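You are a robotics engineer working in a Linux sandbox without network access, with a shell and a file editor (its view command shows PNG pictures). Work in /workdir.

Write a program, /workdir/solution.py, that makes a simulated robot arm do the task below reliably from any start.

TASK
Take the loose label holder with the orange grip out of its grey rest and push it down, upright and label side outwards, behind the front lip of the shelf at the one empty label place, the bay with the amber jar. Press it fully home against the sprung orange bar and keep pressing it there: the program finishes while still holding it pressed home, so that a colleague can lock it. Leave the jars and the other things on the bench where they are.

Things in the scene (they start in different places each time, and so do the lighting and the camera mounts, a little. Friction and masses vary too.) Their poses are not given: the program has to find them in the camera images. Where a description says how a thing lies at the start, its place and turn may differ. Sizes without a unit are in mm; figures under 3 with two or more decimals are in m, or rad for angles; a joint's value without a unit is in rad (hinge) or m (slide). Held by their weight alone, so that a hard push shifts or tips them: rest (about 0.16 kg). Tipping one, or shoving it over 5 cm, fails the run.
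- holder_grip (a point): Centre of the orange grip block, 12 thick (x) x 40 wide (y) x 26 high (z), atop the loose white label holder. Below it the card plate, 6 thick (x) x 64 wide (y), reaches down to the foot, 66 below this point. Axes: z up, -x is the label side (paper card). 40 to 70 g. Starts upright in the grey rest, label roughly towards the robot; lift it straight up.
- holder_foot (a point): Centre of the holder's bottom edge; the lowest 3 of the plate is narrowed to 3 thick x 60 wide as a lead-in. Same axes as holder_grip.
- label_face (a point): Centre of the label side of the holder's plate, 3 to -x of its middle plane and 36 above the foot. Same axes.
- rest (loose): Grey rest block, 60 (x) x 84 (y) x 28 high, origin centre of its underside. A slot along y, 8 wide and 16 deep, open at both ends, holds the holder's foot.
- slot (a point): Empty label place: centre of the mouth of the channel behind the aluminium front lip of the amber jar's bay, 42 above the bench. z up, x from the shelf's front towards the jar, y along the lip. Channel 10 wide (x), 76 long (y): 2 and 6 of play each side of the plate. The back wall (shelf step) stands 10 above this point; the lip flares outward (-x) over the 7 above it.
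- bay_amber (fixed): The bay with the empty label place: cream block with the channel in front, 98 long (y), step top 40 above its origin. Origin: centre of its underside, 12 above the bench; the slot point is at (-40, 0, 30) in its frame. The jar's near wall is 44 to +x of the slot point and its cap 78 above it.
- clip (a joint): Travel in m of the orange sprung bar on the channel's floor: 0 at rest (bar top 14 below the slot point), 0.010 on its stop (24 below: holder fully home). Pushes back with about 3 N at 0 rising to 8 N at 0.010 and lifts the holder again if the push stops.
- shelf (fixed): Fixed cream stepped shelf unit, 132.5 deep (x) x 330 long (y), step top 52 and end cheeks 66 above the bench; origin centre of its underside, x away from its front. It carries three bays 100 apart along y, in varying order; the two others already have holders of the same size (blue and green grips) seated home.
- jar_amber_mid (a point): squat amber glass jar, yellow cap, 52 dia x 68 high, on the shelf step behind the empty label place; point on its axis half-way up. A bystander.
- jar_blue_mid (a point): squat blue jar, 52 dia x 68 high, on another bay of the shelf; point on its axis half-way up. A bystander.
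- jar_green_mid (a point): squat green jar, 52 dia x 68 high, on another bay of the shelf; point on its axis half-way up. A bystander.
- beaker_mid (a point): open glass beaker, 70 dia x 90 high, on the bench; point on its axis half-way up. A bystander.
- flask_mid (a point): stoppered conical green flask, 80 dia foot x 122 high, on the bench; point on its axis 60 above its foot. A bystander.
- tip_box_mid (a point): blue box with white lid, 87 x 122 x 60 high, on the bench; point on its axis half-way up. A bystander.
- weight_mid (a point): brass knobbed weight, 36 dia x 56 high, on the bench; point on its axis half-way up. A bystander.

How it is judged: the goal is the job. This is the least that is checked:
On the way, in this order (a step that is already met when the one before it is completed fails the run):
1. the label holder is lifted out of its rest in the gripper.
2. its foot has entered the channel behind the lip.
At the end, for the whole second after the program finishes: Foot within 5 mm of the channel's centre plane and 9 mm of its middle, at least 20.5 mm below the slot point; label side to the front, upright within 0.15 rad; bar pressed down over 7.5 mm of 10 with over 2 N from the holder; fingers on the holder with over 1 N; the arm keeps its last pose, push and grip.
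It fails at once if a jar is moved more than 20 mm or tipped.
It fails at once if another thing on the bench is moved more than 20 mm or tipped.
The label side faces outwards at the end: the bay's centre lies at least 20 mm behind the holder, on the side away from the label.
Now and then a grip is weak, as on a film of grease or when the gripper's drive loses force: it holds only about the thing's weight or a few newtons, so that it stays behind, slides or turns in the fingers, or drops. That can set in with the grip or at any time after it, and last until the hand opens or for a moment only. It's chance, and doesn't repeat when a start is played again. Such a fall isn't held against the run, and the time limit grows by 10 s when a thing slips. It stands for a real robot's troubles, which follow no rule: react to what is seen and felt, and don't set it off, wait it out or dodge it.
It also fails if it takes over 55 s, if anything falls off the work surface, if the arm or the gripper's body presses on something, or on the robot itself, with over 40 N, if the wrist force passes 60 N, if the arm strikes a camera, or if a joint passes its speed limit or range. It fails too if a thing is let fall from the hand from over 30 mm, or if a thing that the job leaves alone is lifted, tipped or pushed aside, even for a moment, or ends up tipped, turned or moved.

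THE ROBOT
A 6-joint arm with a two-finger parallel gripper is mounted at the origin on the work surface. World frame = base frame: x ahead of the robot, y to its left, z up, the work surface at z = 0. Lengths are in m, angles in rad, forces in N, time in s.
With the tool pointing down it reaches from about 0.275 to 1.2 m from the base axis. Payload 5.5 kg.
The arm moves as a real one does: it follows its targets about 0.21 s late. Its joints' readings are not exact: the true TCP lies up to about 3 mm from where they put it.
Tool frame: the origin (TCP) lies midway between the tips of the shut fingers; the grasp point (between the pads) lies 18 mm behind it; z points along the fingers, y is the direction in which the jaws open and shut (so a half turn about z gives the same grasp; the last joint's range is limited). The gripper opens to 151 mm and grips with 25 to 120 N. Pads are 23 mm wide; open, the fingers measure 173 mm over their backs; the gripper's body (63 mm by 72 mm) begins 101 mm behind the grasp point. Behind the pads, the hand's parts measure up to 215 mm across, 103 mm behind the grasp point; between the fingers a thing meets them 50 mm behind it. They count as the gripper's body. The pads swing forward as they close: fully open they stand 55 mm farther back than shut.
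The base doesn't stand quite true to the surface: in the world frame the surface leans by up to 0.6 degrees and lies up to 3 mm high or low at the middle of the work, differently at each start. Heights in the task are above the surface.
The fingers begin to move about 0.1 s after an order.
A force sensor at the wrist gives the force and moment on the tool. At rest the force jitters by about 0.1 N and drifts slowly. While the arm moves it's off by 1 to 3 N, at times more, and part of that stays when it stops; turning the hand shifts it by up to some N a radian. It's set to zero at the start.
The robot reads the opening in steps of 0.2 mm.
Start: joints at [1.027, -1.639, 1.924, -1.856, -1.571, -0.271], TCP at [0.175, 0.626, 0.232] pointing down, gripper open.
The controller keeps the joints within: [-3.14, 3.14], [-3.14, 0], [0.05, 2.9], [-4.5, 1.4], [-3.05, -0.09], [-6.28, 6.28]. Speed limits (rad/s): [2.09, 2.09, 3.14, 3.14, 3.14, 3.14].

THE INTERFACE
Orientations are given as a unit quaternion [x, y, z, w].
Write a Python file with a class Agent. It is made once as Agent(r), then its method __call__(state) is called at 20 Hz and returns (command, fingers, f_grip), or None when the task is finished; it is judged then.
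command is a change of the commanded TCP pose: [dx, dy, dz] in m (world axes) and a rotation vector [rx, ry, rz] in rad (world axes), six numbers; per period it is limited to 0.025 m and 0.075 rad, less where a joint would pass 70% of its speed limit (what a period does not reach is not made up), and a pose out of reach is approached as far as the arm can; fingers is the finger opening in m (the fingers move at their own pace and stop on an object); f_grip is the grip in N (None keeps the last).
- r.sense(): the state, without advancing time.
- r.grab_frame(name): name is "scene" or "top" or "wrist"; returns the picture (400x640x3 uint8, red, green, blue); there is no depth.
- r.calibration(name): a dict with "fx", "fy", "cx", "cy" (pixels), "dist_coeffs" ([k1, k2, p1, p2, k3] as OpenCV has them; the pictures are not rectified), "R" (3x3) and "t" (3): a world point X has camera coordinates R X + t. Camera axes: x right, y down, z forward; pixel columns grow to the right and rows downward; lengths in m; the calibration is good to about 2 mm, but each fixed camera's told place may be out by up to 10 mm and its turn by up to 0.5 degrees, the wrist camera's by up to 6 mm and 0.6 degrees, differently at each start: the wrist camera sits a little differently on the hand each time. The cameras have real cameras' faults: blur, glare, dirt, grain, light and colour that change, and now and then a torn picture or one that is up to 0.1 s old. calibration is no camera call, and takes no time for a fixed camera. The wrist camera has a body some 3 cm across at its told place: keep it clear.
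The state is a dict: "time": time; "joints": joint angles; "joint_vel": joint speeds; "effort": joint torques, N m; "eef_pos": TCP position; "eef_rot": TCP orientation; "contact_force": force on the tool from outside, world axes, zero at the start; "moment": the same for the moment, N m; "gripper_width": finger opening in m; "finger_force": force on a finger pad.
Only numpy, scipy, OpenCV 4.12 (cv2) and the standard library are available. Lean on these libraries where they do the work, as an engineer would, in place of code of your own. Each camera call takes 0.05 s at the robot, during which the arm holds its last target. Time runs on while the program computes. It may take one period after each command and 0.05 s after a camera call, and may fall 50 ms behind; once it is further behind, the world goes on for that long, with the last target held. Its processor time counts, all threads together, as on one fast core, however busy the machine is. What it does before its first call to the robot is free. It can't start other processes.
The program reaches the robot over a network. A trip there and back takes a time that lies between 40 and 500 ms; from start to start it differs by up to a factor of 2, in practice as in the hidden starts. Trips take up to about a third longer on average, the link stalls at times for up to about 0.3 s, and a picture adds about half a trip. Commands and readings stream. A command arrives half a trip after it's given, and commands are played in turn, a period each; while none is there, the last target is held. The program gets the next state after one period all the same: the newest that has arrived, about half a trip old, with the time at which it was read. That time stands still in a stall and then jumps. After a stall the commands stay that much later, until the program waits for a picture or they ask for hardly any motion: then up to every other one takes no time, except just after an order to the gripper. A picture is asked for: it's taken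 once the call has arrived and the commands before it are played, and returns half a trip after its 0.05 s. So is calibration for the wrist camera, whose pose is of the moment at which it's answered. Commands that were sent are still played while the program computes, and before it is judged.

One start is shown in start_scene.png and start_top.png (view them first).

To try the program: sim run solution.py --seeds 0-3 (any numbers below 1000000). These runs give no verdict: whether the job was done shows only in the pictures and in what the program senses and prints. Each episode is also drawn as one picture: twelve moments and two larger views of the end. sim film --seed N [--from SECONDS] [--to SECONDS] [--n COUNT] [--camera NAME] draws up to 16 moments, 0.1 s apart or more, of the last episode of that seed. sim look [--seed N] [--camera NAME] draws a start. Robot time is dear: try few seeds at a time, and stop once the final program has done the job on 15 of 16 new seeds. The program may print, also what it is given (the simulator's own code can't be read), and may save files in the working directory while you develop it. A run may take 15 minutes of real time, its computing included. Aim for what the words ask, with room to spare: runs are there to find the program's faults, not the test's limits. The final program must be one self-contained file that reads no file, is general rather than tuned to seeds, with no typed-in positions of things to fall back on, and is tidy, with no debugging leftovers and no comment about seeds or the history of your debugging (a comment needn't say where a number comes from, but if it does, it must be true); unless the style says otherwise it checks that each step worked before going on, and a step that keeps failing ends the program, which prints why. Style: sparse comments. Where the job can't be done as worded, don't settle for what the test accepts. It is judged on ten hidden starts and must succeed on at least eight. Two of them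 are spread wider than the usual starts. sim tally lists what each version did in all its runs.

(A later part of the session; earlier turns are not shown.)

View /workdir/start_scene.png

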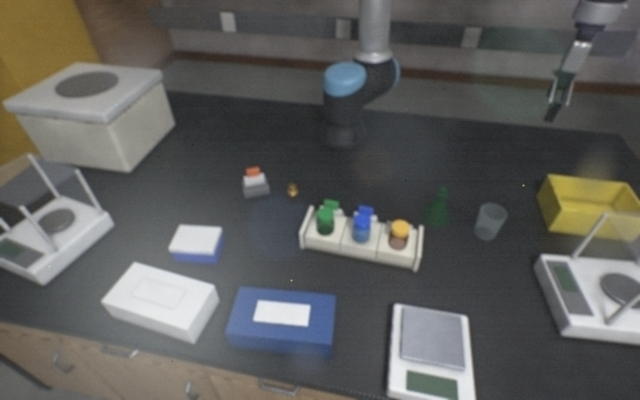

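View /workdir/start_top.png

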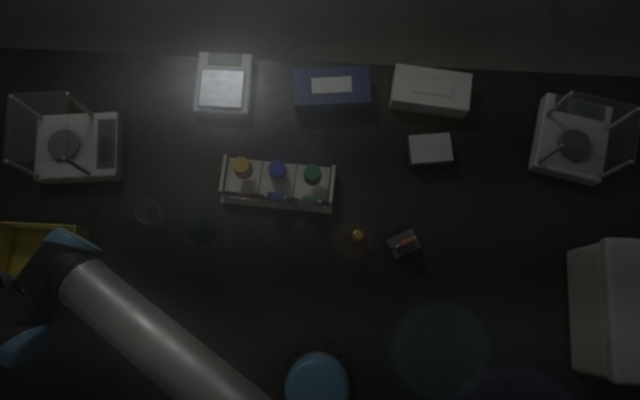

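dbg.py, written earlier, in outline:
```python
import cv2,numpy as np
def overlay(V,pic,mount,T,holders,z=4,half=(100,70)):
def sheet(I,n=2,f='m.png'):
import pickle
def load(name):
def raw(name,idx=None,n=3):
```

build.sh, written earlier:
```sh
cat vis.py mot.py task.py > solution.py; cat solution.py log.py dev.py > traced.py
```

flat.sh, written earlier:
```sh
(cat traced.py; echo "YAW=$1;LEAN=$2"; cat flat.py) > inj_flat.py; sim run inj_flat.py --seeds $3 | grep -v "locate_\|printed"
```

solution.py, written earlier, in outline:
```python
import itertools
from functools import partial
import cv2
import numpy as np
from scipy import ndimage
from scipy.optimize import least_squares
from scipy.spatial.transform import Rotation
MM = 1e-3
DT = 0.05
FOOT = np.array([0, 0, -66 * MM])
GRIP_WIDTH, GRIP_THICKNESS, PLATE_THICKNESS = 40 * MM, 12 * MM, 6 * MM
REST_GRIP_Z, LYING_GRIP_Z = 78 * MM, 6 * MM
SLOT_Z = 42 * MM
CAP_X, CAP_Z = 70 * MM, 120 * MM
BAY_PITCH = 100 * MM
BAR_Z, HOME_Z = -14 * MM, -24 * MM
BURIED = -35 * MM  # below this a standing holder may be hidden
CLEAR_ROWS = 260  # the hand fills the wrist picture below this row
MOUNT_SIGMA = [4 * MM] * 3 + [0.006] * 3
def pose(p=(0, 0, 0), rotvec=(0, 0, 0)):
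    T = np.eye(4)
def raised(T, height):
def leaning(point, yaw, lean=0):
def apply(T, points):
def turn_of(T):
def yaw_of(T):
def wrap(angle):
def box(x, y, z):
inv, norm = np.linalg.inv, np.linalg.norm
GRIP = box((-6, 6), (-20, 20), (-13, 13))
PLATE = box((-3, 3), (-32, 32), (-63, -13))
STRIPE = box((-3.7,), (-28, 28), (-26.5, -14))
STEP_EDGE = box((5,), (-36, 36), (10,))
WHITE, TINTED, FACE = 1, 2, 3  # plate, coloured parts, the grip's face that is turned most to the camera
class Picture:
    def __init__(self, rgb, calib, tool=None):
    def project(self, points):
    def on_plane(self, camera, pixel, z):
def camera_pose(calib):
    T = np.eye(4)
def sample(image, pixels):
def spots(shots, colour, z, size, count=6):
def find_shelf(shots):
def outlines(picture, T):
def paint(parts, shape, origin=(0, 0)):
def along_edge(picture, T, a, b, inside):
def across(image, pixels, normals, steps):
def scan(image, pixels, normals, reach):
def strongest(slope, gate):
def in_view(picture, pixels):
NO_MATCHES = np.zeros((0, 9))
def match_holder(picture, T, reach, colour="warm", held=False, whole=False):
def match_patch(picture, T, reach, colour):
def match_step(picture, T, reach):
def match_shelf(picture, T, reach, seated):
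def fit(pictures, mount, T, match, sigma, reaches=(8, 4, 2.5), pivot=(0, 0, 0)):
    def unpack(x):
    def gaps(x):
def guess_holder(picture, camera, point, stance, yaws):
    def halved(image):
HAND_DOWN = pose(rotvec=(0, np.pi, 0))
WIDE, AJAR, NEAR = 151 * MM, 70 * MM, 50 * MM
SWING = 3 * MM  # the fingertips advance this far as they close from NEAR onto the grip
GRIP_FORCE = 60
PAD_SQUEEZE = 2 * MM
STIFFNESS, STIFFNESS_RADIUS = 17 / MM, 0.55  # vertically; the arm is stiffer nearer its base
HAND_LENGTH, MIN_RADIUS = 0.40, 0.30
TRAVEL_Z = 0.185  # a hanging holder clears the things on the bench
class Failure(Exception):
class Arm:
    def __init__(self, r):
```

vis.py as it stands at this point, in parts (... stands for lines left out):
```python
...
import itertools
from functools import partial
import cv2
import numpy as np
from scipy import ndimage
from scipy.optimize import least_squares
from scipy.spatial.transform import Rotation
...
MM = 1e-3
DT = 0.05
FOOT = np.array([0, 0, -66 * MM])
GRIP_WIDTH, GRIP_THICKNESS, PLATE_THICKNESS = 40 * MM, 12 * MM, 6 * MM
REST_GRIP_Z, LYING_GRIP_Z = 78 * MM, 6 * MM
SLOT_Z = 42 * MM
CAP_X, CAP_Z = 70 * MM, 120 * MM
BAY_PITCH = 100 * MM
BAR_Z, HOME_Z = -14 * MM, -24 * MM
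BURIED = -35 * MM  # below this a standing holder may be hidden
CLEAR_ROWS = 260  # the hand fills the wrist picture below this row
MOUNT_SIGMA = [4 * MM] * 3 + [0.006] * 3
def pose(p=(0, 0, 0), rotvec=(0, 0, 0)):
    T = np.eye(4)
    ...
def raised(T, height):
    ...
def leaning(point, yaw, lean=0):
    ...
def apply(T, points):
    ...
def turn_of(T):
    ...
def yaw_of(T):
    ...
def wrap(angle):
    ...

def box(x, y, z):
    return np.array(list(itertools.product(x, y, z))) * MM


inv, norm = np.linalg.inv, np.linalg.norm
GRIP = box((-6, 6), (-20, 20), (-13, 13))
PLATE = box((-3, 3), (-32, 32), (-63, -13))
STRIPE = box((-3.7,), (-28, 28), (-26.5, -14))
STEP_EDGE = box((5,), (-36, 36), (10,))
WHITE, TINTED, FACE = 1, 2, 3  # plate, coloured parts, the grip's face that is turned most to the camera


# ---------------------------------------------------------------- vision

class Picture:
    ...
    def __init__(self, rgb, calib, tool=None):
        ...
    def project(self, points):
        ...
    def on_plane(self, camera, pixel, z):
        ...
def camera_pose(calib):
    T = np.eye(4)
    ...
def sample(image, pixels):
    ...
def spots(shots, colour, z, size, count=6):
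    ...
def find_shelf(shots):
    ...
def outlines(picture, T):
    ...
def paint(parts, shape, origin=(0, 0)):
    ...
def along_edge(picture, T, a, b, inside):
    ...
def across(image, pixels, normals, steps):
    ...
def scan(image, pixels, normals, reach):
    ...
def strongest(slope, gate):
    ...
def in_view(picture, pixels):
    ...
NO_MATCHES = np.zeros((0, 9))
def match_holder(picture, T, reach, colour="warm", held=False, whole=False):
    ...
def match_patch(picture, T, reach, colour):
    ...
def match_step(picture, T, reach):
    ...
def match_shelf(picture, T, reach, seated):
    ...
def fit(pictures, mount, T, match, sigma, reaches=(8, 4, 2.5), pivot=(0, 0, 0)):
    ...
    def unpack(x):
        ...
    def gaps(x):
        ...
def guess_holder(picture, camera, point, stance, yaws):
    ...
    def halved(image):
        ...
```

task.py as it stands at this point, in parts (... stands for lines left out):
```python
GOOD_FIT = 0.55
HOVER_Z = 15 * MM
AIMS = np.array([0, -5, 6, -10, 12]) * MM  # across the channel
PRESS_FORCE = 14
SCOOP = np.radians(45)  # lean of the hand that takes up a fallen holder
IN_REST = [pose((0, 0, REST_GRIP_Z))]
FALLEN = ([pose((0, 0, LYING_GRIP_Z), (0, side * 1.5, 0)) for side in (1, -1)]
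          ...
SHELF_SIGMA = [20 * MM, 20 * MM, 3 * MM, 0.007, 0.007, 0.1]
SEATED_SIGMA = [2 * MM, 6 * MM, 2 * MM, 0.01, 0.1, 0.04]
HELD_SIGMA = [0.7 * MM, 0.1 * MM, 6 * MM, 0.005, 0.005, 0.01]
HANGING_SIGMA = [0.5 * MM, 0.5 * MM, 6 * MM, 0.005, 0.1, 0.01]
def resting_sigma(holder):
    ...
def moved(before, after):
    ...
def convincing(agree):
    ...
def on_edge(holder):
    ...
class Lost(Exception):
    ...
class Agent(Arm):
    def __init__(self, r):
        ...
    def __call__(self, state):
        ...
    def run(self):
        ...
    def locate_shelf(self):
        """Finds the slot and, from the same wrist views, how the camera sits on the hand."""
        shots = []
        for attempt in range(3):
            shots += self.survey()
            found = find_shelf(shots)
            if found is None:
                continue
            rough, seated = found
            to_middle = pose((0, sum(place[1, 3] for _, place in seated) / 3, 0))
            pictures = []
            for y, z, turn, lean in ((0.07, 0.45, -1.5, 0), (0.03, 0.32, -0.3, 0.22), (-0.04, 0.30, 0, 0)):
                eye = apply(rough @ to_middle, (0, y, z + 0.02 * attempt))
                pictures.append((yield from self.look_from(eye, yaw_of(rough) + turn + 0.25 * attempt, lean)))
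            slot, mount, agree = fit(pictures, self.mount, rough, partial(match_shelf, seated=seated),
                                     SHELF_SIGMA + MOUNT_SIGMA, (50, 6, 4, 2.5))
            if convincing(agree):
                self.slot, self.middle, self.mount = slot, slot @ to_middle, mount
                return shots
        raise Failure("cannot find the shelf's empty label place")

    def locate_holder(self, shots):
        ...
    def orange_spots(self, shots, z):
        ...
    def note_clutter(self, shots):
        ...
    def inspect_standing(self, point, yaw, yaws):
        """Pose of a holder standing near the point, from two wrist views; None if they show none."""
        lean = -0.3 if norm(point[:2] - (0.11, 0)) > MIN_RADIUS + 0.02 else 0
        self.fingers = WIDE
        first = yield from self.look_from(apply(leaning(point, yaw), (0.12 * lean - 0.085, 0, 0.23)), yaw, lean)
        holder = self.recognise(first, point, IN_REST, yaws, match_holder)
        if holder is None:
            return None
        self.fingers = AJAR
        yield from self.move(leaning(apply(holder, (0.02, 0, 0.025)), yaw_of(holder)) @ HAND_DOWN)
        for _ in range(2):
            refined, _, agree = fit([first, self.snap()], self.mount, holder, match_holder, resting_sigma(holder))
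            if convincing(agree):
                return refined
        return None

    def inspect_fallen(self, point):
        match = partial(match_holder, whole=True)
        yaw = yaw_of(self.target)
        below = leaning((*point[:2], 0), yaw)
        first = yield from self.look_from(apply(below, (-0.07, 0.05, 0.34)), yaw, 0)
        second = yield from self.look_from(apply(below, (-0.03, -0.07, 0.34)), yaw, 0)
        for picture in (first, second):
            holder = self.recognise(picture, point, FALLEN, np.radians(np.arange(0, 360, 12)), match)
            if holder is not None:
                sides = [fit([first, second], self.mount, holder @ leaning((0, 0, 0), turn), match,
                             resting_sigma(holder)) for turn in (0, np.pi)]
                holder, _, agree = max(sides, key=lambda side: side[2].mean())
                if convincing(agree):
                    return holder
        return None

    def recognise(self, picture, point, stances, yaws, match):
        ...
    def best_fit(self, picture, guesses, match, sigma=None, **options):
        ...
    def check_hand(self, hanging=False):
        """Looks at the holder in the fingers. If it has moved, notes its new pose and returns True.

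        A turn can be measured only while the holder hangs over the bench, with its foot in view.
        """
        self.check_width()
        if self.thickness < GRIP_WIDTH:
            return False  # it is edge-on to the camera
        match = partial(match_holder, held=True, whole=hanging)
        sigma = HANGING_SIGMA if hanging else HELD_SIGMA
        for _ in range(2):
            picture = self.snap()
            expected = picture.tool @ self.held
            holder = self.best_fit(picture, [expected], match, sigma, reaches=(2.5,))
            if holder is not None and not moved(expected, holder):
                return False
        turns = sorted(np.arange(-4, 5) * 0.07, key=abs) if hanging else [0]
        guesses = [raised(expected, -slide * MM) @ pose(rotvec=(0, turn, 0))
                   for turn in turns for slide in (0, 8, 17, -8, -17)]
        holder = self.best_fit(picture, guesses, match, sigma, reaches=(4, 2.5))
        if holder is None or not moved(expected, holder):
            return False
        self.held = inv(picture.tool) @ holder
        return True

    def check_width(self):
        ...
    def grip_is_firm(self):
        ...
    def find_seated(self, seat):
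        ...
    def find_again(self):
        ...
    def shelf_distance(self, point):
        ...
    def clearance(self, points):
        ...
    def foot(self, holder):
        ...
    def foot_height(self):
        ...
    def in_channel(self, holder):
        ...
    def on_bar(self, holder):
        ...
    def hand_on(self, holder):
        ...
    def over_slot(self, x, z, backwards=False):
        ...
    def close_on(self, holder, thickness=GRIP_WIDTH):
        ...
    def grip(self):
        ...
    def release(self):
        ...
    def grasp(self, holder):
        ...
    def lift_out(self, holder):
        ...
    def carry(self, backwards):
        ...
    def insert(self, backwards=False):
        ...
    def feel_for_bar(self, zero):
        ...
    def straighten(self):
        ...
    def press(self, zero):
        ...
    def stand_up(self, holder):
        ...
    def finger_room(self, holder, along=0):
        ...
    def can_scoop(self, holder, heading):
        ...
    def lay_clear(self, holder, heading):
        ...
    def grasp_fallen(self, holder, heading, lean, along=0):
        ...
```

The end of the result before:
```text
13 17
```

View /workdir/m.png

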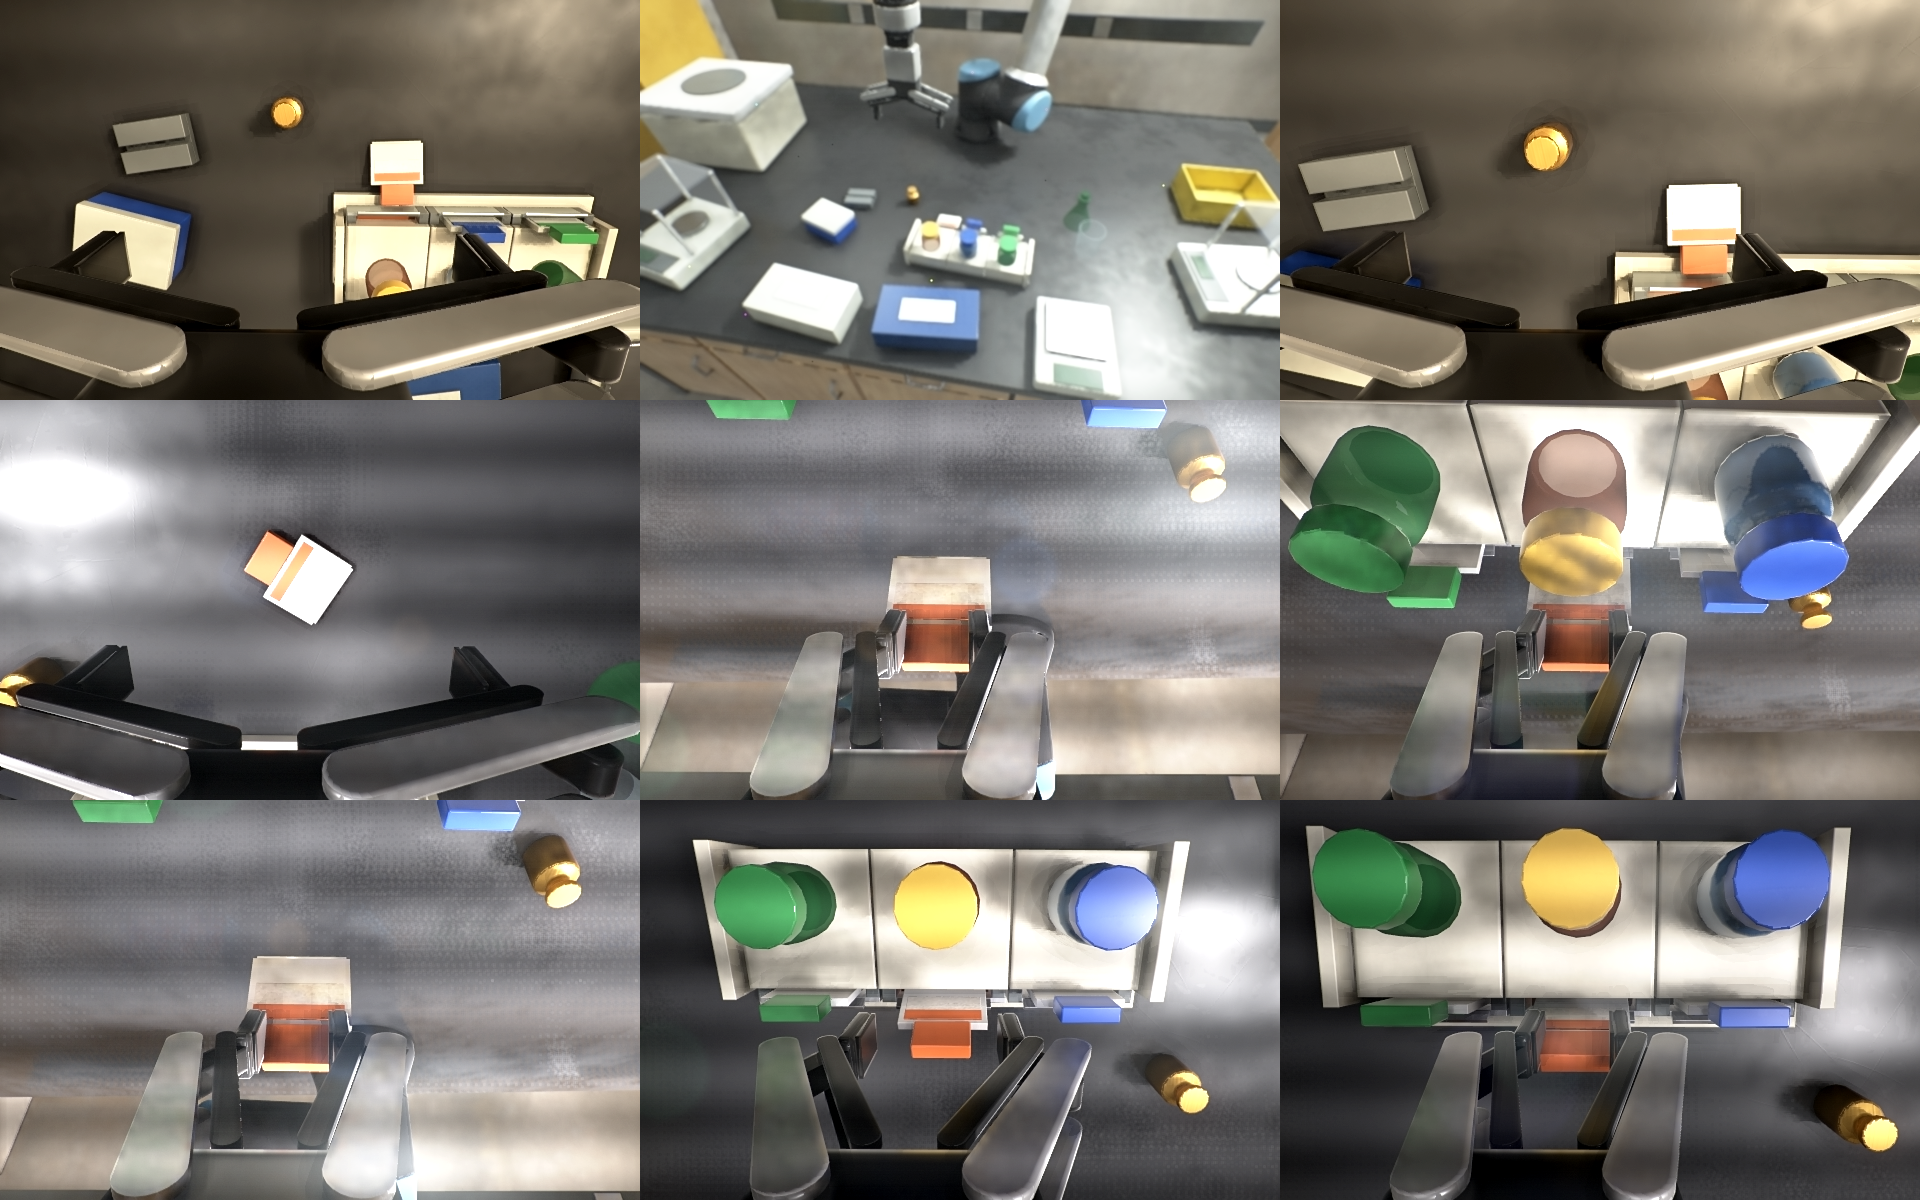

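```bash
cd /workdir; rm m.png; cat > t6.py <<'E'
import solution as V,pickle
from solution import *
from dbg import *
P,m0=pics(V,'d/run_218315_6504');m=pickle.load(open('d/cache_6504.pkl','rb'))[2]
H=pose([0.3131,0.0797,0.0101],[0.7187,-1.4136,0.7125])@leaning((0,0,0),np.pi)
I=[]
for p in P[7:9]:
    y,z=np.meshgrid(np.arange(-40,40,.125),np.arange(20,-75,-.125));g=np.dstack([0*y-3.5,y,z])*MM
    px=p.project(apply(inv(p.tool@m)@H,g));im=(sample(p.img,px)/p.img.max()*255).astype(np.uint8)[...,::-1].copy()
    w=sample(p.score['warm'],px);c=w[:,280:360].mean(1)>.2;print(z[1:,0][c[1:]!=c[:-1]]);c=w[335:350].mean(0)>.2;print(y[0,1:][c[1:]!=c[:-1]])
    for k in (13,-13,-20,-30,-63):cv2.line(im,(0,(20-k)*8),(60,(20-k)*8),(0,255,0))
    I.append(im)
sheet(I)
E
python3 t6.py
```

View /workdir/m.png

```text
[ 14.625 -12.375 -17.375 -26.125]
[-28.75   27.375]
[ 16.875 -12.875 -16.75  -26.625]
[-27.75   28.625]
```

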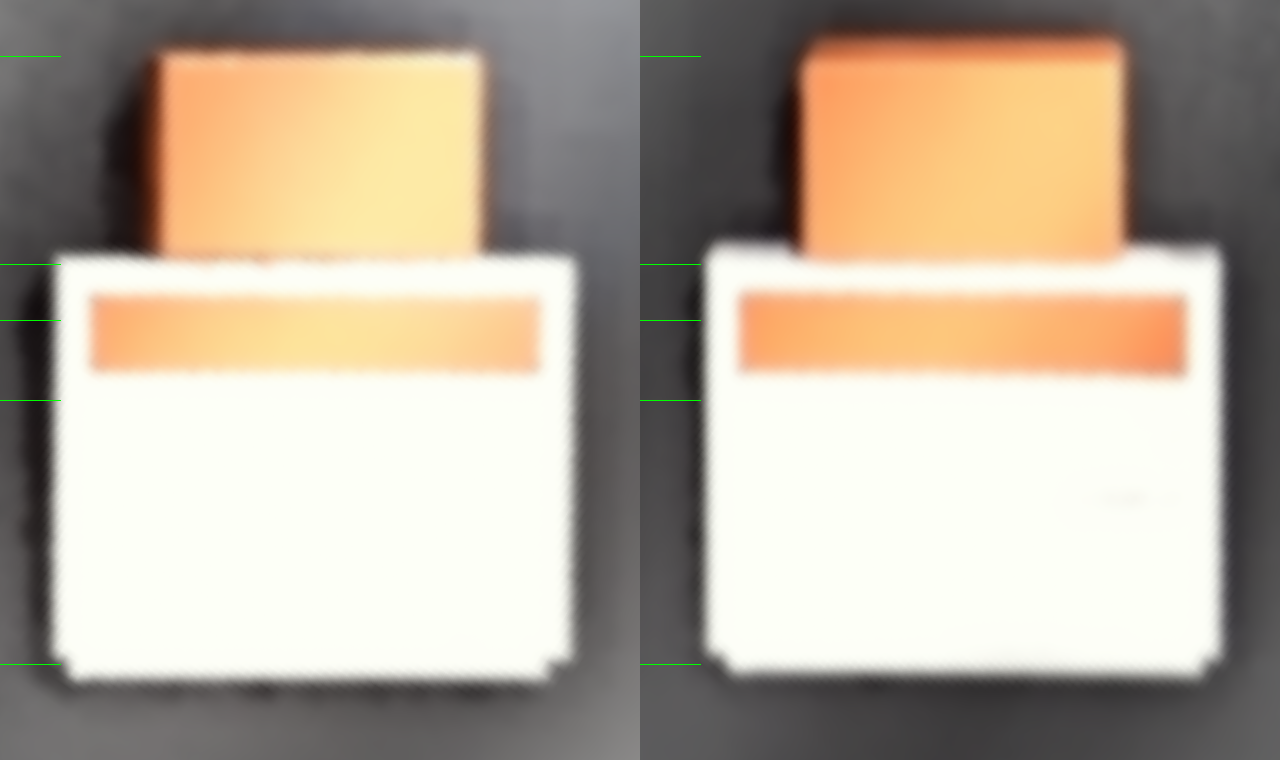

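```bash
cd /workdir; python3 - <<'E'
s=open('vis.py').read()
s=s.replace("(-26.5, -14))","(-26.5, -17))  # on the label, in the grip's colour")
s=s.replace("PLATE = box((-3, 3), (-32, 32), (-63, -13))","PLATE = np.vstack([box((-3, 3), (-32, 32), (-63, -13)), box((-1.5, 1.5), (-30, 30), (-66,))])")
s+='''

def label_outwards(pictures, mount, holder):
    """The holder's pose, given a half turn if the label's stripe is not where that pose puts it."""
    views = [(picture, inv(picture.tool @ mount) @ holder) for picture in pictures]
    picture, T = max(views, key=lambda view: abs(inv(view[1])[0, 3]))
    side = np.sign(inv(T)[0, 3])
    bands = np.array([box((3.5 * side,), (-20, -10, 0, 10, 20), (z,)) for z in (-23, -40)])
    stripe, card = np.median(sample(picture.score["warm"], picture.project(apply(T, bands))), axis=1)
    return holder @ leaning((0, 0, 0), np.pi * ((stripe > card + 0.1) == (side > 0)))
'''.replace("label_outwards","settle_label_side")
open('vis.py','w').write(s)
s=open('task.py').read()
a=s.index("                sides = [fit(");b=s.index("                if convincing(agree):\n                    return holder")
s=s[:a]+'''                for _ in range(2):
                    holder = settle_label_side([first, second], self.mount, holder)
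                    holder, _, agree = fit([first, second], self.mount, holder, match, resting_sigma(holder))
'''+s[b:]
s=s.replace('''        if self.thickness < GRIP_WIDTH:
            return False  # it is edge-on to the camera''','''        if self.thickness < GRIP_WIDTH or (self.target[2, 2] > -0.9 and not hanging):
            return False  # it is edge-on to the camera, or behind the jar''')
open('task.py','w').write(s)
E
sh build.sh; cat > t7.py <<'E'
import solution as V,pickle
from solution import *
from dbg import *
np.set_printoptions(precision=3,suppress=True)
for n,pt in (('218315_6504',(.313,.08)),('217681_5342',(.4866,-.1045)),('217681_6079',(.3386,-.02)),('218153_6079',(.43,.163)),('218153_8948',(.41,.26)),('218208_1103',(.396,-.082))):
    P,m0=pics(V,'d/run_'+n)
    if n[-4:]=='6504': m=pickle.load(open('d/cache_6504.pkl','rb'))[2]
    else:
        S,seated=find_shelf(P[:2]);_,m,q=fit(P[2:5],m0,S,partial(match_shelf,seated=seated),SHELF_SIGMA+MOUNT_SIGMA,(50,6,4,2.5))
    i=max(k for k,p in enumerate(P) if isinstance(p,tuple))+1
    a=Agent.__new__(Agent);a.mount=m;a.target=np.eye(4);it=iter(P[i:i+2])
    def lf(*_):
        return next(it)
        yield
    a.look_from=lf
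    try: next(a.inspect_fallen(np.array([*pt,.025])))
    except StopIteration as e: H=e.value
    print(n,H[:3,3],turn_of(H),H[:3,0],fit(P[i:i+2],m,H,partial(match_holder,whole=True),resting_sigma(H))[2])
E
python3 t7.py; sh flat.sh 1.3 0.25 16
```

```text
218315_6504 [0.313 0.079 0.009] [ 1.625  0.815 -1.701] [-0.03  -0.031 -0.999] [1. 1.]
217681_5342 [ 0.487 -0.105  0.032] [ 1.577 -0.046 -0.04 ] [ 0.998 -0.055  0.003] [0.929 0.933]
217681_6079 [ 0.339 -0.02   0.006] [-0.682 -1.411 -0.726] [ 0.024 -0.043  0.999] [0.963 1.   ]
218153_6079 [0.432 0.162 0.031] [ 1.563 -0.185 -0.185] [ 0.972 -0.233  0.001] [0.959 0.825]
218153_8948 [0.413 0.261 0.029] [ 1.57  -0.149 -0.169] [ 0.98  -0.2   -0.013] [0.898 0.783]
218208_1103 [ 0.396 -0.082  0.032] [ 1.567 -0.205 -0.194] [ 0.968 -0.251  0.006] [0.971 0.92 ]
seed 16: ran (53.28 s, 1.05 s of it while the program computed)
  peaks (forces smoothed over 0.04 s; joint_speed as a share of its limit): {'wrist_N': 24.88, 'joint_speed': 0.63}
    LOG d/run_218633_6504
    7.5 close_on [  0.    0.  -13.9] w0.0376 f61.1
        fit [0.93] [ 0.2  0.  -0.9] [-0.     0.     0.001]
        fit [0.94] [ 0.2  0.  -0.5] [-0.     0.     0.001]
    8.5 lift_out 
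    INJECT 12.325
    the holder is not in the fingers; looking for it
        multi 0.66 0.67 0.95 [ 54.3  85.4 108.7] [-1.5123 -0.8944 -1.6115]
        fit [0.95 1.  ] [-1.   0.6 -0.1] [-0.007 -0.008  0.   ]
        fit [0.95 1.  ] [-0.3  0.  -0. ] [-0.    -0.006  0.001]
    19.0 find_again [0.3386 0.1516 0.0089] [-1.5303 -0.896  -1.6069]
    26.2 close_on [-8.8  0.  -6.9] w0.0366 f62.1
        fit [0.5] [-0.  -0.3 -1.3] [-0.002 -0.011 -0.   ]
        fit [0.47] [-0.  -0.3 -1.3] [-0.001 -0.012 -0.   ]
        multi 0.89 0.58 0.23 0.47 0.15 0.87 0.56 0.26 0.30 0.36 0.80 0.79 0.27 0.51 0.05 0.42 0.60 0.14 0.17 0.29 0.78 0.78 0.24 0.54 0.45 0.51 0.46 0.20 0.67 0.19 0.80 0.66 0.45 0.39 0.05 0.59 0.44 0.13 0.71 0.19 0.60 0.64 0.47 0.76 0.26 [-7.5  0.2 -5.4] [-0.0014  0.0048 -0.0777]
    33.4 carry 
    40.4 insert foot [  0.1  -0.  -15.9] F [ 0.4 -0.1  4.4]
        multi 0.99 [ 2.3  0.7 26.5] [ 0.0012  0.0502 -0.0716]
    43.3 find_seated [0.5183 0.049  0.0965] [ 0.0012  0.0502 -0.0716]
    43.3 stand_up [0.5183 0.049  0.0965] [ 0.0012  0.0502 -0.0716]
    46.8 close_on [ -0.3   0.  -13.4] w0.0376 f61.3
        fit [0.97] [-0.5 -0.  -0.1] [-0.     0.001 -0.   ]
    47.7 straighten foot [ -0.3  -0.7 -14.6] F [-0.5  0.4 -0.6]
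    holding the holder pressed home with 15 N
    51.9 press foot [  0.2  -0.9 -26.7] F [-4.5  1.2 14.6]
seed 16 drawn, picture: /workdir/pics/film_35_16.png
1 run
```

View /workdir/pics/film_35_16.png

```bash
cd /workdir; cat vis.py mot.py; wc -l solution.py; awk 'length>120' solution.py; python3 - <<'E'
import solution as V,glob
from solution import *
from dbg import *
seen=set()
for n in sorted(glob.glob('d/run_2*pkl')):
    if n[-8:] in seen: continue
    seen.add(n[-8:]);P,m0=pics(V,n);S,seated=find_shelf(P[:2])
    o=[]
    for k in (0,1):
        f=find_shelf(P[k:k+1]);g=spots(P[k:k+1],'orange',.078,.025);o+=[None if f is None else round(norm(f[0][:3,3]-S[:3,3])*1e3)]
    print(n,o,[round(float(s),2) for s,_ in spots(P[:2],'orange',.078,.025)[:2]],[[i for i,(s,p) in enumerate(spots(P[:2],c,CAP_Z,.045)) if abs(apply(inv(S),p)[0]-.07)<.02 and abs(apply(inv(S),p)[1])<.22] for c in('yellow','blue','green')])
E
```

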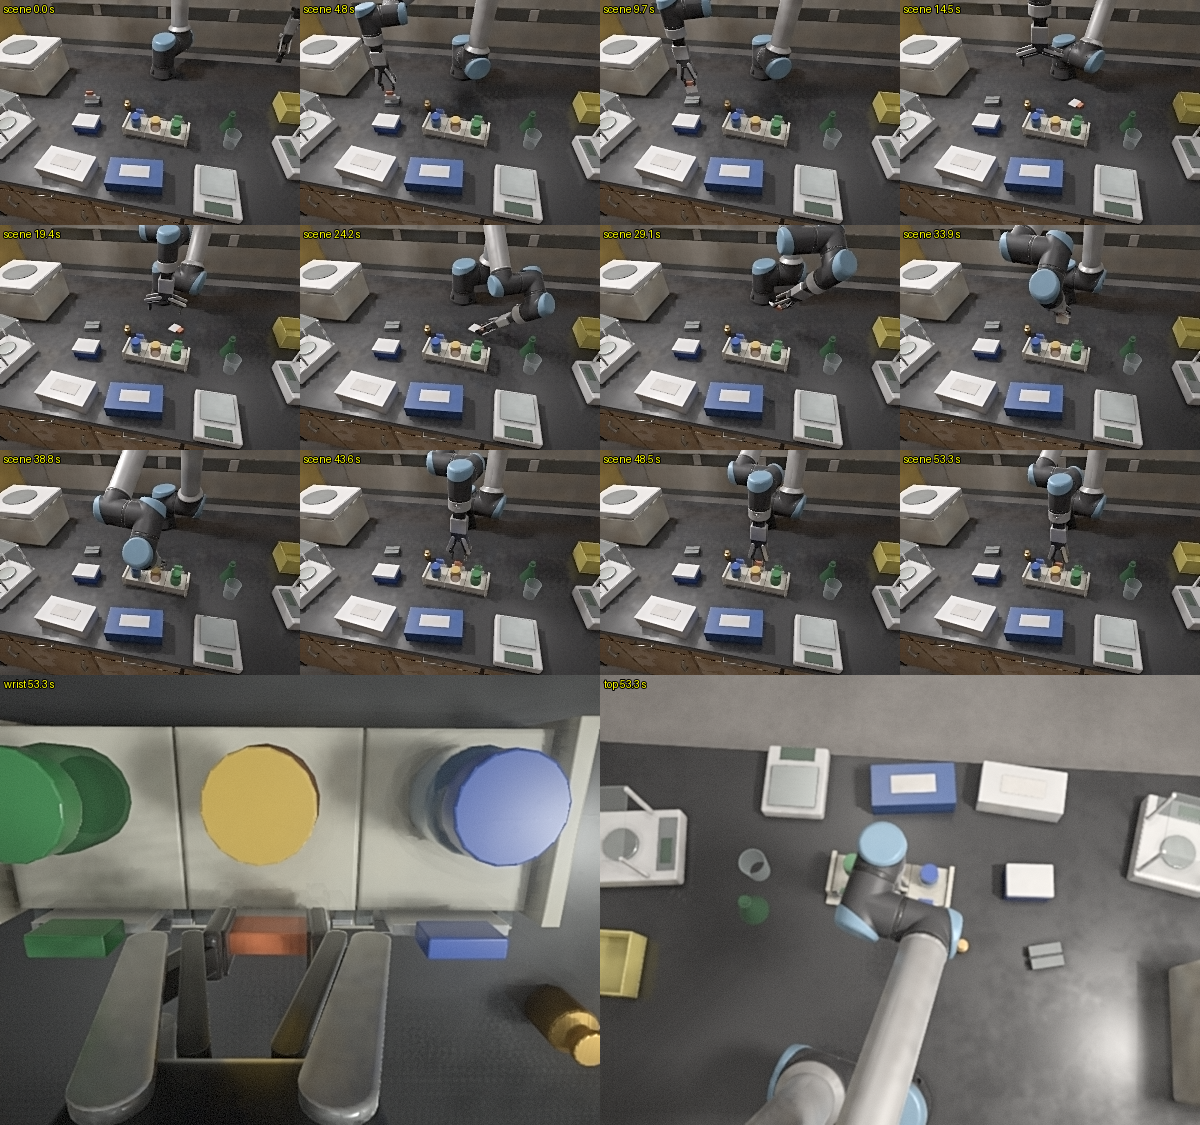

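```text
"""Takes the orange label holder from its rest and holds it pressed home in the amber jar's bay.

Poses are 4x4 matrices. A holder's frame is at its grip's centre, the shelf's at the empty slot.
"""
import itertools
from functools import partial

import cv2
import numpy as np
from scipy import ndimage
from scipy.optimize import least_squares
from scipy.spatial.transform import Rotation

cv2.setNumThreads(1)

MM = 1e-3
DT = 0.05
FOOT = np.array([0, 0, -66 * MM])
GRIP_WIDTH, GRIP_THICKNESS, PLATE_THICKNESS = 40 * MM, 12 * MM, 6 * MM
REST_GRIP_Z, LYING_GRIP_Z = 78 * MM, 6 * MM
SLOT_Z = 42 * MM
CAP_X, CAP_Z = 70 * MM, 120 * MM
BAY_PITCH = 100 * MM
BAR_Z, HOME_Z = -14 * MM, -24 * MM
BURIED = -35 * MM  # below this a standing holder may be hidden
CLEAR_ROWS = 260  # the hand fills the wrist picture below this row
MOUNT_SIGMA = [4 * MM] * 3 + [0.006] * 3


# ---------------------------------------------------------------- geometry

def pose(p=(0, 0, 0), rotvec=(0, 0, 0)):
    T = np.eye(4)
    T[:3, :3] = cv2.Rodrigues(np.array(rotvec, float))[0]
    T[:3, 3] = p
    return T


def raised(T, height):
    return pose((0, 0, height)) @ T


def leaning(point, yaw, lean=0):
    return pose(point, (0, 0, yaw)) @ pose(rotvec=(0, lean, 0))


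def apply(T, points):
    return np.asarray(points) @ T[:3, :3].T + T[:3, 3]


def turn_of(T):
    return Rotation.from_matrix(T[:3, :3]).as_rotvec()


def yaw_of(T):
    return np.arctan2(-T[0, 1], T[1, 1])


def wrap(angle):
    return (angle + np.pi) % (2 * np.pi) - np.pi


def box(x, y, z):
    return np.array(list(itertools.product(x, y, z))) * MM


inv, norm = np.linalg.inv, np.linalg.norm
GRIP = box((-6, 6), (-20, 20), (-13, 13))
PLATE = np.vstack([box((-3, 3), (-32, 32), (-63, -13)), box((-1.5, 1.5), (-30, 30), (-66,))])
STRIPE = box((-3.7,), (-28, 28), (-26.5, -17))  # on the label, in the grip's colour
STEP_EDGE = box((5,), (-36, 36), (10,))
WHITE, TINTED, FACE = 1, 2, 3  # plate, coloured parts, the grip's face that is turned most to the camera


# ---------------------------------------------------------------- vision

class Picture:
    """A rectified, white-balanced picture with a score map for each colour."""

    def __init__(self, rgb, calib, tool=None):
        self.K = np.array([[calib["fx"], 0, calib["cx"]], [0, calib["fy"], calib["cy"]], [0, 0, 1]])
        self.tool = tool
        img = cv2.undistort(rgb, self.K, np.asarray(calib["dist_coeffs"], float)).astype(np.float32)
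        small = cv2.resize(img, (80, 50), interpolation=cv2.INTER_AREA).reshape(-1, 3) + 1
        img /= np.median(small / small.mean(1, keepdims=True), axis=0)
        img /= np.percentile(small.mean(1), 98)
        self.img = cv2.GaussianBlur(img, (0, 0), 0.7)
        r, g, b = cv2.split(self.img)
        level = np.maximum(np.maximum(r, g), b) + 0.15
        self.score = {"blue": (b - np.maximum(r, g)) / level,
                      "green": (g - np.maximum(r, b)) / level,
                      "yellow": (np.minimum(r, g) - b) / level,
                      "orange": (r - g - 0.3 * np.abs(g - b)) / level,
                      "warm": (r - b) / level}  # orange burns out to yellow in bright light

    def project(self, points):
        q = points @ self.K.T
        return q[..., :2] / np.maximum(q[..., 2:], 1e-3)

    def on_plane(self, camera, pixel, z):
        ray = camera[:3, :3] @ inv(self.K) @ [pixel[0], pixel[1], 1]
        return camera[:3, 3] + ray * (z - camera[2, 3]) / ray[2]


def camera_pose(calib):
    T = np.eye(4)
    T[:3, :3], T[:3, 3] = calib["R"], calib["t"]
    return inv(T)


def sample(image, pixels):
    return cv2.remap(image, pixels.astype(np.float32), None, cv2.INTER_LINEAR)


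def spots(shots, colour, z, size, count=6):
    """Places at height z where the cameras agree on a patch of the colour, as (score, point)."""
    cell = 4 * MM
    x, y = np.meshgrid(np.arange(0.05, 1.0, cell), np.arange(-0.8, 0.8, cell), indexing="ij")
    grid = np.dstack([x, y, np.full_like(x, z)])
    fused = 0
    for picture, camera in shots:
        flat = sample(picture.score[colour], picture.project(apply(inv(camera), grid))).clip(0)
        sigma = size / cell / 3
        patch = cv2.GaussianBlur(flat, (0, 0), sigma) - cv2.GaussianBlur(flat, (0, 0), 2.5 * sigma)
        fused = fused + np.sqrt(cv2.GaussianBlur(patch.clip(0), (0, 0), 2)) / len(shots)
    peaks = np.argwhere((fused == ndimage.maximum_filter(fused, 9)) & (fused > 0.05))
    return sorted(((fused[i, j], grid[i, j]) for i, j in peaks), key=lambda s: -s[0])[:count]


def find_shelf(shots):
    """Rough slot pose from the row of three caps, and the seated holders' poses in its frame."""
    best, best_score = None, 0
    for trio in itertools.product(*(spots(shots, c, CAP_Z, 45 * MM) for c in ("yellow", "blue", "green"))):
        caps = np.array([p for _, p in trio])
        place = (np.argsort(np.argsort(caps[:, 1])) - 1) * BAY_PITCH
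        along = place @ caps
        along /= norm(along) + 1e-9
        misfit = norm(caps - caps.mean(0) - np.outer(place, along))
        score = np.prod([s for s, _ in trio]) * (1 - misfit / (40 * MM))
        if score > best_score:
            row = pose(caps.mean(0), (0, 0, np.arctan2(-along[0], along[1])))
            seated = [(c, pose((0, y - place[0], HOME_Z - FOOT[2]))) for c, y in zip(("blue", "green"), place[1:])]
            best, best_score = (row @ pose((-CAP_X, place[0], SLOT_Z - CAP_Z)), seated), score
    return best


def outlines(picture, T):
    """A holder's parts, far to near, as (kind, outline in 3D, outline in pixels). T: holder to camera."""
    eye = inv(T)[:3, 3]
    axis = np.abs(eye).argmax()
    plate = [(WHITE, PLATE)] + ([(TINTED, STRIPE)] if eye[0] < STRIPE[0, 0] else [])
    grip = [(TINTED, GRIP), (FACE, GRIP[GRIP[:, axis] * eye[axis] > 0])]
    result = []
    for kind, corners in plate + grip if eye[2] > GRIP[0, 2] else grip + plate:
        pixels = picture.project(apply(T, corners))
        hull = cv2.convexHull(pixels.astype(np.float32), returnPoints=False).ravel()
        result.append((kind, corners[hull], pixels[hull]))
    return result


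def paint(parts, shape, origin=(0, 0)):
    labels = np.zeros(shape, np.uint8)
    for kind, _, pixels in parts:
        corners = np.round((pixels - origin).clip(-2000, 2000) * 16).astype(np.int32)
        cv2.fillConvexPoly(labels, corners, kind, shift=4)
    return labels


def along_edge(picture, T, a, b, inside):
    """Points on the edge a-b, each with the picture normal that points away from inside."""
    u, v, w = picture.project(apply(T, [a, b, inside]))
    length = norm(v - u)
    if not 5 < length < 600:
        return np.zeros((0, 5))
    share = np.linspace(2, length - 2, int(length / 3) + 1)[:, None] / length
    normal = np.array([v[1] - u[1], u[0] - v[0]]) / length
    return np.c_[a + share * (b - a), np.tile(normal * np.sign(normal @ (u - w)), (len(share), 1))]


def across(image, pixels, normals, steps):
    return sample(image, pixels[:, None] + np.asarray(steps)[:, None] * normals[:, None])


def scan(image, pixels, normals, reach):
    """Profiles across edges: offsets, the values just inside and outside of each, and the slope."""
    steps = np.arange(-reach - 2, reach + 2.01, 0.25)
    tangents = normals[:, ::-1] * (1, -1)
    profile = sum(across(image, pixels + s * tangents, normals, steps) for s in (-1, 0, 1)) / 3
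    return steps[8:-8], profile[:, :-16], profile[:, 16:], profile[:, 10:-6] - profile[:, 6:-10]


def strongest(slope, gate):
    """Index and merit of the best gated edge in each profile."""
    slope = norm(slope, axis=2)
    peak = slope == ndimage.maximum_filter1d(slope, 3, axis=1)
    peak[:, [0, -1]] = False
    merit = np.sqrt(slope) * gate * peak
    return merit.argmax(1), merit.max(1)


def in_view(picture, pixels):
    return ((pixels > 8) & (pixels < (picture.img.shape[1] - 8, CLEAR_ROWS))).all(1)


# Matches are rows of: model point (3), normal (2), pixel found (2), weight, whether it rates the fit.
NO_MATCHES = np.zeros((0, 9))


def match_holder(picture, T, reach, colour="warm", held=False, whole=False):
    """Edge matches for a holder. With held, fingers hide its sides; with whole, its foot is in view."""
    parts = outlines(picture, T)
    if reach > 4:
        parts = [part for part in parts if part[0] != FACE]
    labels = paint(parts, picture.img.shape[:2])
    edges = [(kind, along_edge(picture, T, a, b, corners.mean(0)))
             for kind, corners, _ in parts for a, b in zip(corners, np.roll(corners, -1, 0))]
    rows = np.vstack([np.c_[e, np.full(len(e), kind)] for kind, e in edges])
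    if not len(rows):
        return NO_MATCHES
    points, normals, kind = rows[:, :3], rows[:, 3:5], rows[:, 5]
    pixels = picture.project(apply(T, points))
    side = across(labels, pixels, normals, (-1.5, -3, 2, 3.5))
    seen = (side[:, 0] == kind) & (side[:, 1] <= kind) & (side[:, 2:].max(1) < kind)
    low = points[:, 2] < BURIED
    free = (np.abs(points[:, 1]) < 18 * MM) | (not held)
    seen &= in_view(picture, pixels) & np.where(low, whole, free)

    steps, inner, _, slope = scan(picture.img, pixels, normals, reach)
    _, tint_in, tint_out, _ = scan(picture.score[colour], pixels, normals, reach)
    face = np.median(picture.img[labels == FACE], axis=0) if (labels == FACE).any() else 0
    gates = {WHITE: (np.maximum(tint_in, tint_out) < 0.2) * np.exp(-(steps / reach) ** 2) * (reach <= 4 or whole) / 3,
             TINTED: ((tint_in - tint_out) / np.maximum(tint_in.max(1, keepdims=True), 0.15)).clip(0, 1) ** 2,
             FACE: (tint_in > 0.04) / (1 + (norm(inner - face, axis=2) / 0.15) ** 2)}
    index, merit = strongest(slope, sum((kind[:, None] == k) * gate for k, gate in gates.items()))
    rates = (kind > WHITE) | (low & free)
    weight = (merit > 0.05) * np.where(rates, 1, 0.5)
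    return np.c_[points, normals, pixels + steps[index, None] * normals, weight, rates][seen]


def match_patch(picture, T, reach, colour):
    """Matches the top of a grip to the centre of the nearest patch of its colour and size."""
    top = np.array([0, 0, GRIP[1, 2]])
    point = apply(T, top)
    score = cv2.GaussianBlur(picture.score[colour][:CLEAR_ROWS], (0, 0), 1)
    for level in (0.22, 0.14, 0.08):
        _, _, stats, centres = cv2.connectedComponentsWithStats((score > level).astype(np.uint8))
        area = stats[:, cv2.CC_STAT_AREA] * (point[2] / picture.K[0, 0] / MM) ** 2
        distance = np.where((area > 300) & (area < 1300), norm(centres - picture.project(point), axis=1), np.inf)
        if distance.min() < reach:
            return np.array([[*top, *normal, *centres[distance.argmin()], 2, 0] for normal in np.eye(2)])
    return NO_MATCHES


def match_step(picture, T, reach):
    """The bright top edge of the empty channel's back wall."""
    rows = along_edge(picture, T, *STEP_EDGE, STEP_EDGE.mean(0) + (20 * MM, 0, 0))
    if not len(rows):
        return NO_MATCHES
    pixels, normals = picture.project(apply(T, rows[:, :3])), rows[:, 3:]
    steps, inner, outer, slope = scan(picture.img, pixels, normals, reach)
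    index, merit = strongest(slope, (inner - outer)[..., 1].clip(0))
    return np.c_[rows, pixels + steps[index, None] * normals, merit > 0.03, np.zeros(len(rows))][in_view(picture, pixels)]


def match_shelf(picture, T, reach, seated):
    rows = [match_step(picture, T, reach)] if reach <= 4 else []
    for colour, place in seated:
        found = (match_patch if reach > 20 else match_holder)(picture, T @ place, reach, colour)
        rows.append(np.c_[apply(place, found[:, :3]), found[:, 3:]])
    return np.vstack(rows)


def fit(pictures, mount, T, match, sigma, reaches=(8, 4, 2.5), pivot=(0, 0, 0)):
    """Refines the pose T on wrist pictures; with 12 sigmas, the camera's mount as well.

    Returns the pose, the mount and, for each picture, the share of the outline that agrees.
    """
    from_world = [inv(p.tool) for p in pictures]
    at_pivot, from_pivot = T @ pose(pivot), inv(pose(pivot))

    def unpack(x):
        d = x * sigma
        body = at_pivot @ pose(d[:3], d[3:6]) @ from_pivot
        eye = mount @ pose(d[6:9], d[9:]) if len(d) > 6 else mount
        to_camera = inv(eye)
        return body, eye, [to_camera @ W @ body for W in from_world]

    def gaps(x):
        return [((p.project(apply(V, m[:, :3])) - m[:, 5:7]) * m[:, 3:5]).sum(1)
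                for p, V, m in zip(pictures, unpack(x)[2], matches)]

    x = np.zeros(len(sigma))
    for reach in reaches:
        matches = [match(picture, V, reach) for picture, V in zip(pictures, unpack(x)[2])]
        weight = trust = np.vstack(matches)[:, 7] * 0.6
        for _ in range(3):
            x = least_squares(lambda x: np.r_[np.concatenate(gaps(x)) * weight, x], x, method="lm", ftol=0.05).x
            weight = trust / np.hypot(1, np.concatenate(gaps(x)) / min(0.25 * reach, 3))
    agree = [np.sum((np.abs(g) < 1.5) * m[:, 7] * m[:, 8]) / max(m[:, 8].sum(), 15) for g, m in zip(gaps(x), matches)]
    return (*unpack(x)[:2], np.array(agree))


def guess_holder(picture, camera, point, stance, yaws):
    """The likeliest turns and places of the orange holder near a point, by template matching."""
    def halved(image):
        return cv2.resize(image.astype(np.float32), None, fx=0.5, fy=0.5, interpolation=cv2.INTER_AREA)

    half, reach = 64, 50
    to_camera = inv(camera)
    point = np.array([*point[:2], stance[2, 3]])
    centre = picture.project(apply(to_camera, point))
    window = cv2.getRectSubPix(picture.score["warm"], (2 * (half + reach),) * 2, tuple(centre - 0.5))
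    window = halved(window.clip(0, 0.3))
    guesses = []
    for yaw in yaws:
        T = leaning((*point[:2], 0), yaw) @ stance
        labels = paint(outlines(picture, to_camera @ T), (2 * half,) * 2, centre - half)
        _, score, _, at = cv2.minMaxLoc(cv2.matchTemplate(window, halved(labels > WHITE), cv2.TM_CCOEFF_NORMED))
        T[:3, 3] = picture.on_plane(camera, centre + 2 * np.array(at) - reach, point[2])
        plate = picture.project(apply(to_camera @ T, box((0,), (-22, 0, 22), (-35, -45, -55))))
        whiteness = sample(picture.img, plate[None]).min(2).clip(0, 1).mean()
        guesses.append((score + 0.3 * whiteness * (stance[2, 2] < 0.5), T))
    return [T for _, T in sorted(guesses, key=lambda guess: -guess[0])[:2]]


def settle_label_side(pictures, mount, holder):
    """The holder's pose, given a half turn if the label's stripe is not where that pose puts it."""
    views = [(picture, inv(picture.tool @ mount) @ holder) for picture in pictures]
    picture, T = max(views, key=lambda view: abs(inv(view[1])[0, 3]))
    side = np.sign(inv(T)[0, 3])
    bands = np.array([box((3.5 * side,), (-20, -10, 0, 10, 20), (z,)) for z in (-23, -40)])
    stripe, card = np.median(sample(picture.score["warm"], picture.project(apply(T, bands))), axis=1)
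    return holder @ leaning((0, 0, 0), np.pi * ((stripe > card + 0.1) == (side > 0)))


# ---------------------------------------------------------------- motion

# The hand points down at a holder, jaws across the grip's width, camera on the label side.
HAND_DOWN = pose(rotvec=(0, np.pi, 0))
WIDE, AJAR, NEAR = 151 * MM, 70 * MM, 50 * MM
SWING = 3 * MM  # the fingertips advance this far as they close from NEAR onto the grip
GRIP_FORCE = 60
PAD_SQUEEZE = 2 * MM
STIFFNESS, STIFFNESS_RADIUS = 17 / MM, 0.55  # vertically; the arm is stiffer nearer its base
HAND_LENGTH, MIN_RADIUS = 0.40, 0.30
TRAVEL_Z = 0.185  # a hanging holder clears the things on the bench


class Failure(Exception):
    pass


class Arm:
    """Motion and sensing steps. The generators yield one command per period."""

    def __init__(self, r):
        self.r = r
        self.wrist = r.calibration("wrist")
        self.state = r.sense()
        self.mount = inv(self.tool) @ camera_pose(self.wrist)
        self.target = self.tool
        self.fingers = WIDE

    @property
    def tool(self):
        return pose(self.state["eef_pos"], Rotation.from_quat(self.state["eef_rot"]).as_rotvec())

    @property
    def time(self):
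        return self.state["time"]

    @property
    def force(self):
        return np.asarray(self.state["contact_force"])

    @property
    def stiffness(self):
        return STIFFNESS * STIFFNESS_RADIUS / norm(self.target[:2, 3])

    def step(self, T=None):
        T = self.target if T is None else T
        command = np.r_[T[:3, 3] - self.target[:3, 3], turn_of(T @ inv(self.target))]
        self.target = T
        yield command, self.fingers, GRIP_FORCE

    def wait(self, seconds):
        """Holds still and returns the mean wrist force."""
        end, forces = self.time + seconds, []
        while self.time < end:
            yield from self.step()
            forces.append(self.force)
        return np.mean(forces, 0)

    def glide(self, goal):
        """Straight, smooth move that twists the hand the way the last joint's range allows."""
        speed, accel = (0.3, 1.0) if self.fingers == 0 else (0.45, 1.4)
        start = self.target
        shift = goal[:3, 3] - start[:3, 3]
        swing = Rotation.align_vectors(goal[:3, 2], start[:3, 2])[0].as_rotvec()
        twist = turn_of(inv(pose(rotvec=swing) @ start) @ goal)[2]
        lag = turn_of(inv(self.tool) @ start)[2]
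        pan = np.arctan2(goal[1, 3], goal[0, 3]) - np.arctan2(start[1, 3], start[0, 3])
        last_joint = self.state["joints"][5] + lag + twist + pan
        if abs(last_joint) > 5.4:
            twist -= 2 * np.pi * np.sign(last_joint) * (abs(twist) > 0.6)
        turn = abs(twist) + 1.6 * norm(swing)
        seconds = max(1.5 * norm(shift) / speed, np.sqrt(6 * norm(shift) / accel), 1.05 * turn, np.sqrt(turn))
        for u in np.linspace(0, 1, int(seconds / DT) + 2)[1:]:
            u = u * u * (3 - 2 * u)
            T = pose(rotvec=u * swing) @ start @ pose(rotvec=(0, 0, u * twist))
            T[:3, 3] = start[:3, 3] + u * shift
            yield from self.step(T)

    def settle(self):
        """Waits for the arm to reach its target. False if it stops short."""
        start = self.time
        while True:
            error = inv(self.tool) @ self.target
            miss = max(norm(error[:3, 3]), 0.2 * norm(turn_of(error)))
            waited = self.time - start
            if miss < 0.3 * MM or waited > 2.5 or (waited > 1 and np.abs(self.state["joint_vel"]).max() < 0.01):
                return miss < 1.5 * MM
            yield from self.step()

    def move(self, goal):
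        for _ in range(3):
            yield from self.glide(goal)
            if (yield from self.settle()):
                return
            self.target = self.tool
        raise Failure("the arm cannot reach its target")

    def rise(self, z):
        if self.target[2, 3] < z:
            yield from self.glide(raised(self.target, z - self.target[2, 3]))

    def feel_down(self, travel, speed, limit, zero, keep=-8):
        """Lowers the hand, yielding sideways, until the force passes the limit; then aims at the force keep."""
        speed *= min(1, STIFFNESS / self.stiffness)
        floor, deadline = self.target[2, 3] - travel, self.time + travel / speed + 3
        width = self.state["gripper_width"]
        while self.time < deadline:
            force, z = self.force - zero, self.tool[2, 3]
            if force[2] > limit:
                yield from self.step(raised(self.target, z - keep / self.stiffness - self.target[2, 3]))
                return True
            emptied = self.fingers == 0 and self.state["gripper_width"] < width - 4 * MM
            if emptied or z < floor + 0.5 * MM + max(force[2], 0) / self.stiffness:
                break
            # The target stays close to the last reading, so that a stalled link cannot build up force.
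            z = max(self.target[2, 3] - speed * DT, floor, z - 0.33 * speed - limit / self.stiffness)
            aside = 0.03 * MM * (force[:2] - force[:2].clip(-1.5, 1.5)).clip(-5, 5)
            yield from self.step(pose((*aside, z - self.target[2, 3])) @ self.target)
        return False

    def set_fingers(self, opening):
        self.fingers = opening
        yield from self.wait(0.35)
        for _ in range(12):
            before = self.state["gripper_width"]
            yield from self.wait(0.09)
            width = self.state["gripper_width"]
            stopped = abs(width - before) < 0.3 * MM and self.state["finger_force"] > 0.2
            if abs(width - opening) < MM or (width > opening and stopped):
                return

    def snap(self):
        rgb = self.r.grab_frame("wrist")
        self.state = self.r.sense()
        return Picture(rgb, self.wrist, self.tool)

    def survey(self):
        calibs = {name: self.r.calibration(name) for name in ("top", "scene")}
        return [(Picture(self.r.grab_frame(name), c), camera_pose(c)) for name, c in calibs.items()]

    def look_from(self, eye, yaw, lean):
        yield from self.move(leaning(eye, yaw, lean) @ HAND_DOWN @ pose(-self.mount[:3, 3]))
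        return self.snap()
977 solution.py
    return np.c_[rows, pixels + steps[index, None] * normals, merit > 0.03, np.zeros(len(rows))][in_view(picture, pixels)]
d/run_215480_2937.pkl [5, 6] [0.23, 0.15] [[0], [0], [0]]
d/run_215480_5685.pkl [7, 10] [0.25, 0.18] [[0], [0], [0]]
d/run_215480_9042.pkl [6, 7] [0.29, 0.12] [[0], [0], [0]]
d/run_215480_9098.pkl [3, 8] [0.27, 0.14] [[0], [0], [0]]
d/run_215510_5229.pkl [17, None] [0.19, 0.12] [[4], [0], [0]]
d/run_215510_9216.pkl [3, 15] [0.27, 0.12] [[0], [0], [0]]
d/run_216346_2366.pkl [4, 4] [0.27, 0.14] [[0], [0], [0]]
d/run_216383_1895.pkl [3, 4] [0.28, 0.11] [[0], [0], [0, 2]]
d/run_216411_6603.pkl [3, 4] [0.3, 0.1] [[0], [0], [0]]
d/run_217020_6504.pkl [14, 12] [0.23, 0.11] [[0], [0], [0]]
d/run_217090_5342.pkl [14, 22] [0.27, 0.12] [[0], [0], [0]]
d/run_217090_6079.pkl [5, 9] [0.21, 0.1] [[0], [0], [0]]
d/run_218153_8948.pkl [6, 9] [0.26, 0.15] [[0], [0], [0]]
d/run_218208_1103.pkl [6, 11] [0.22, 0.13] [[0], [0], [0]]
```

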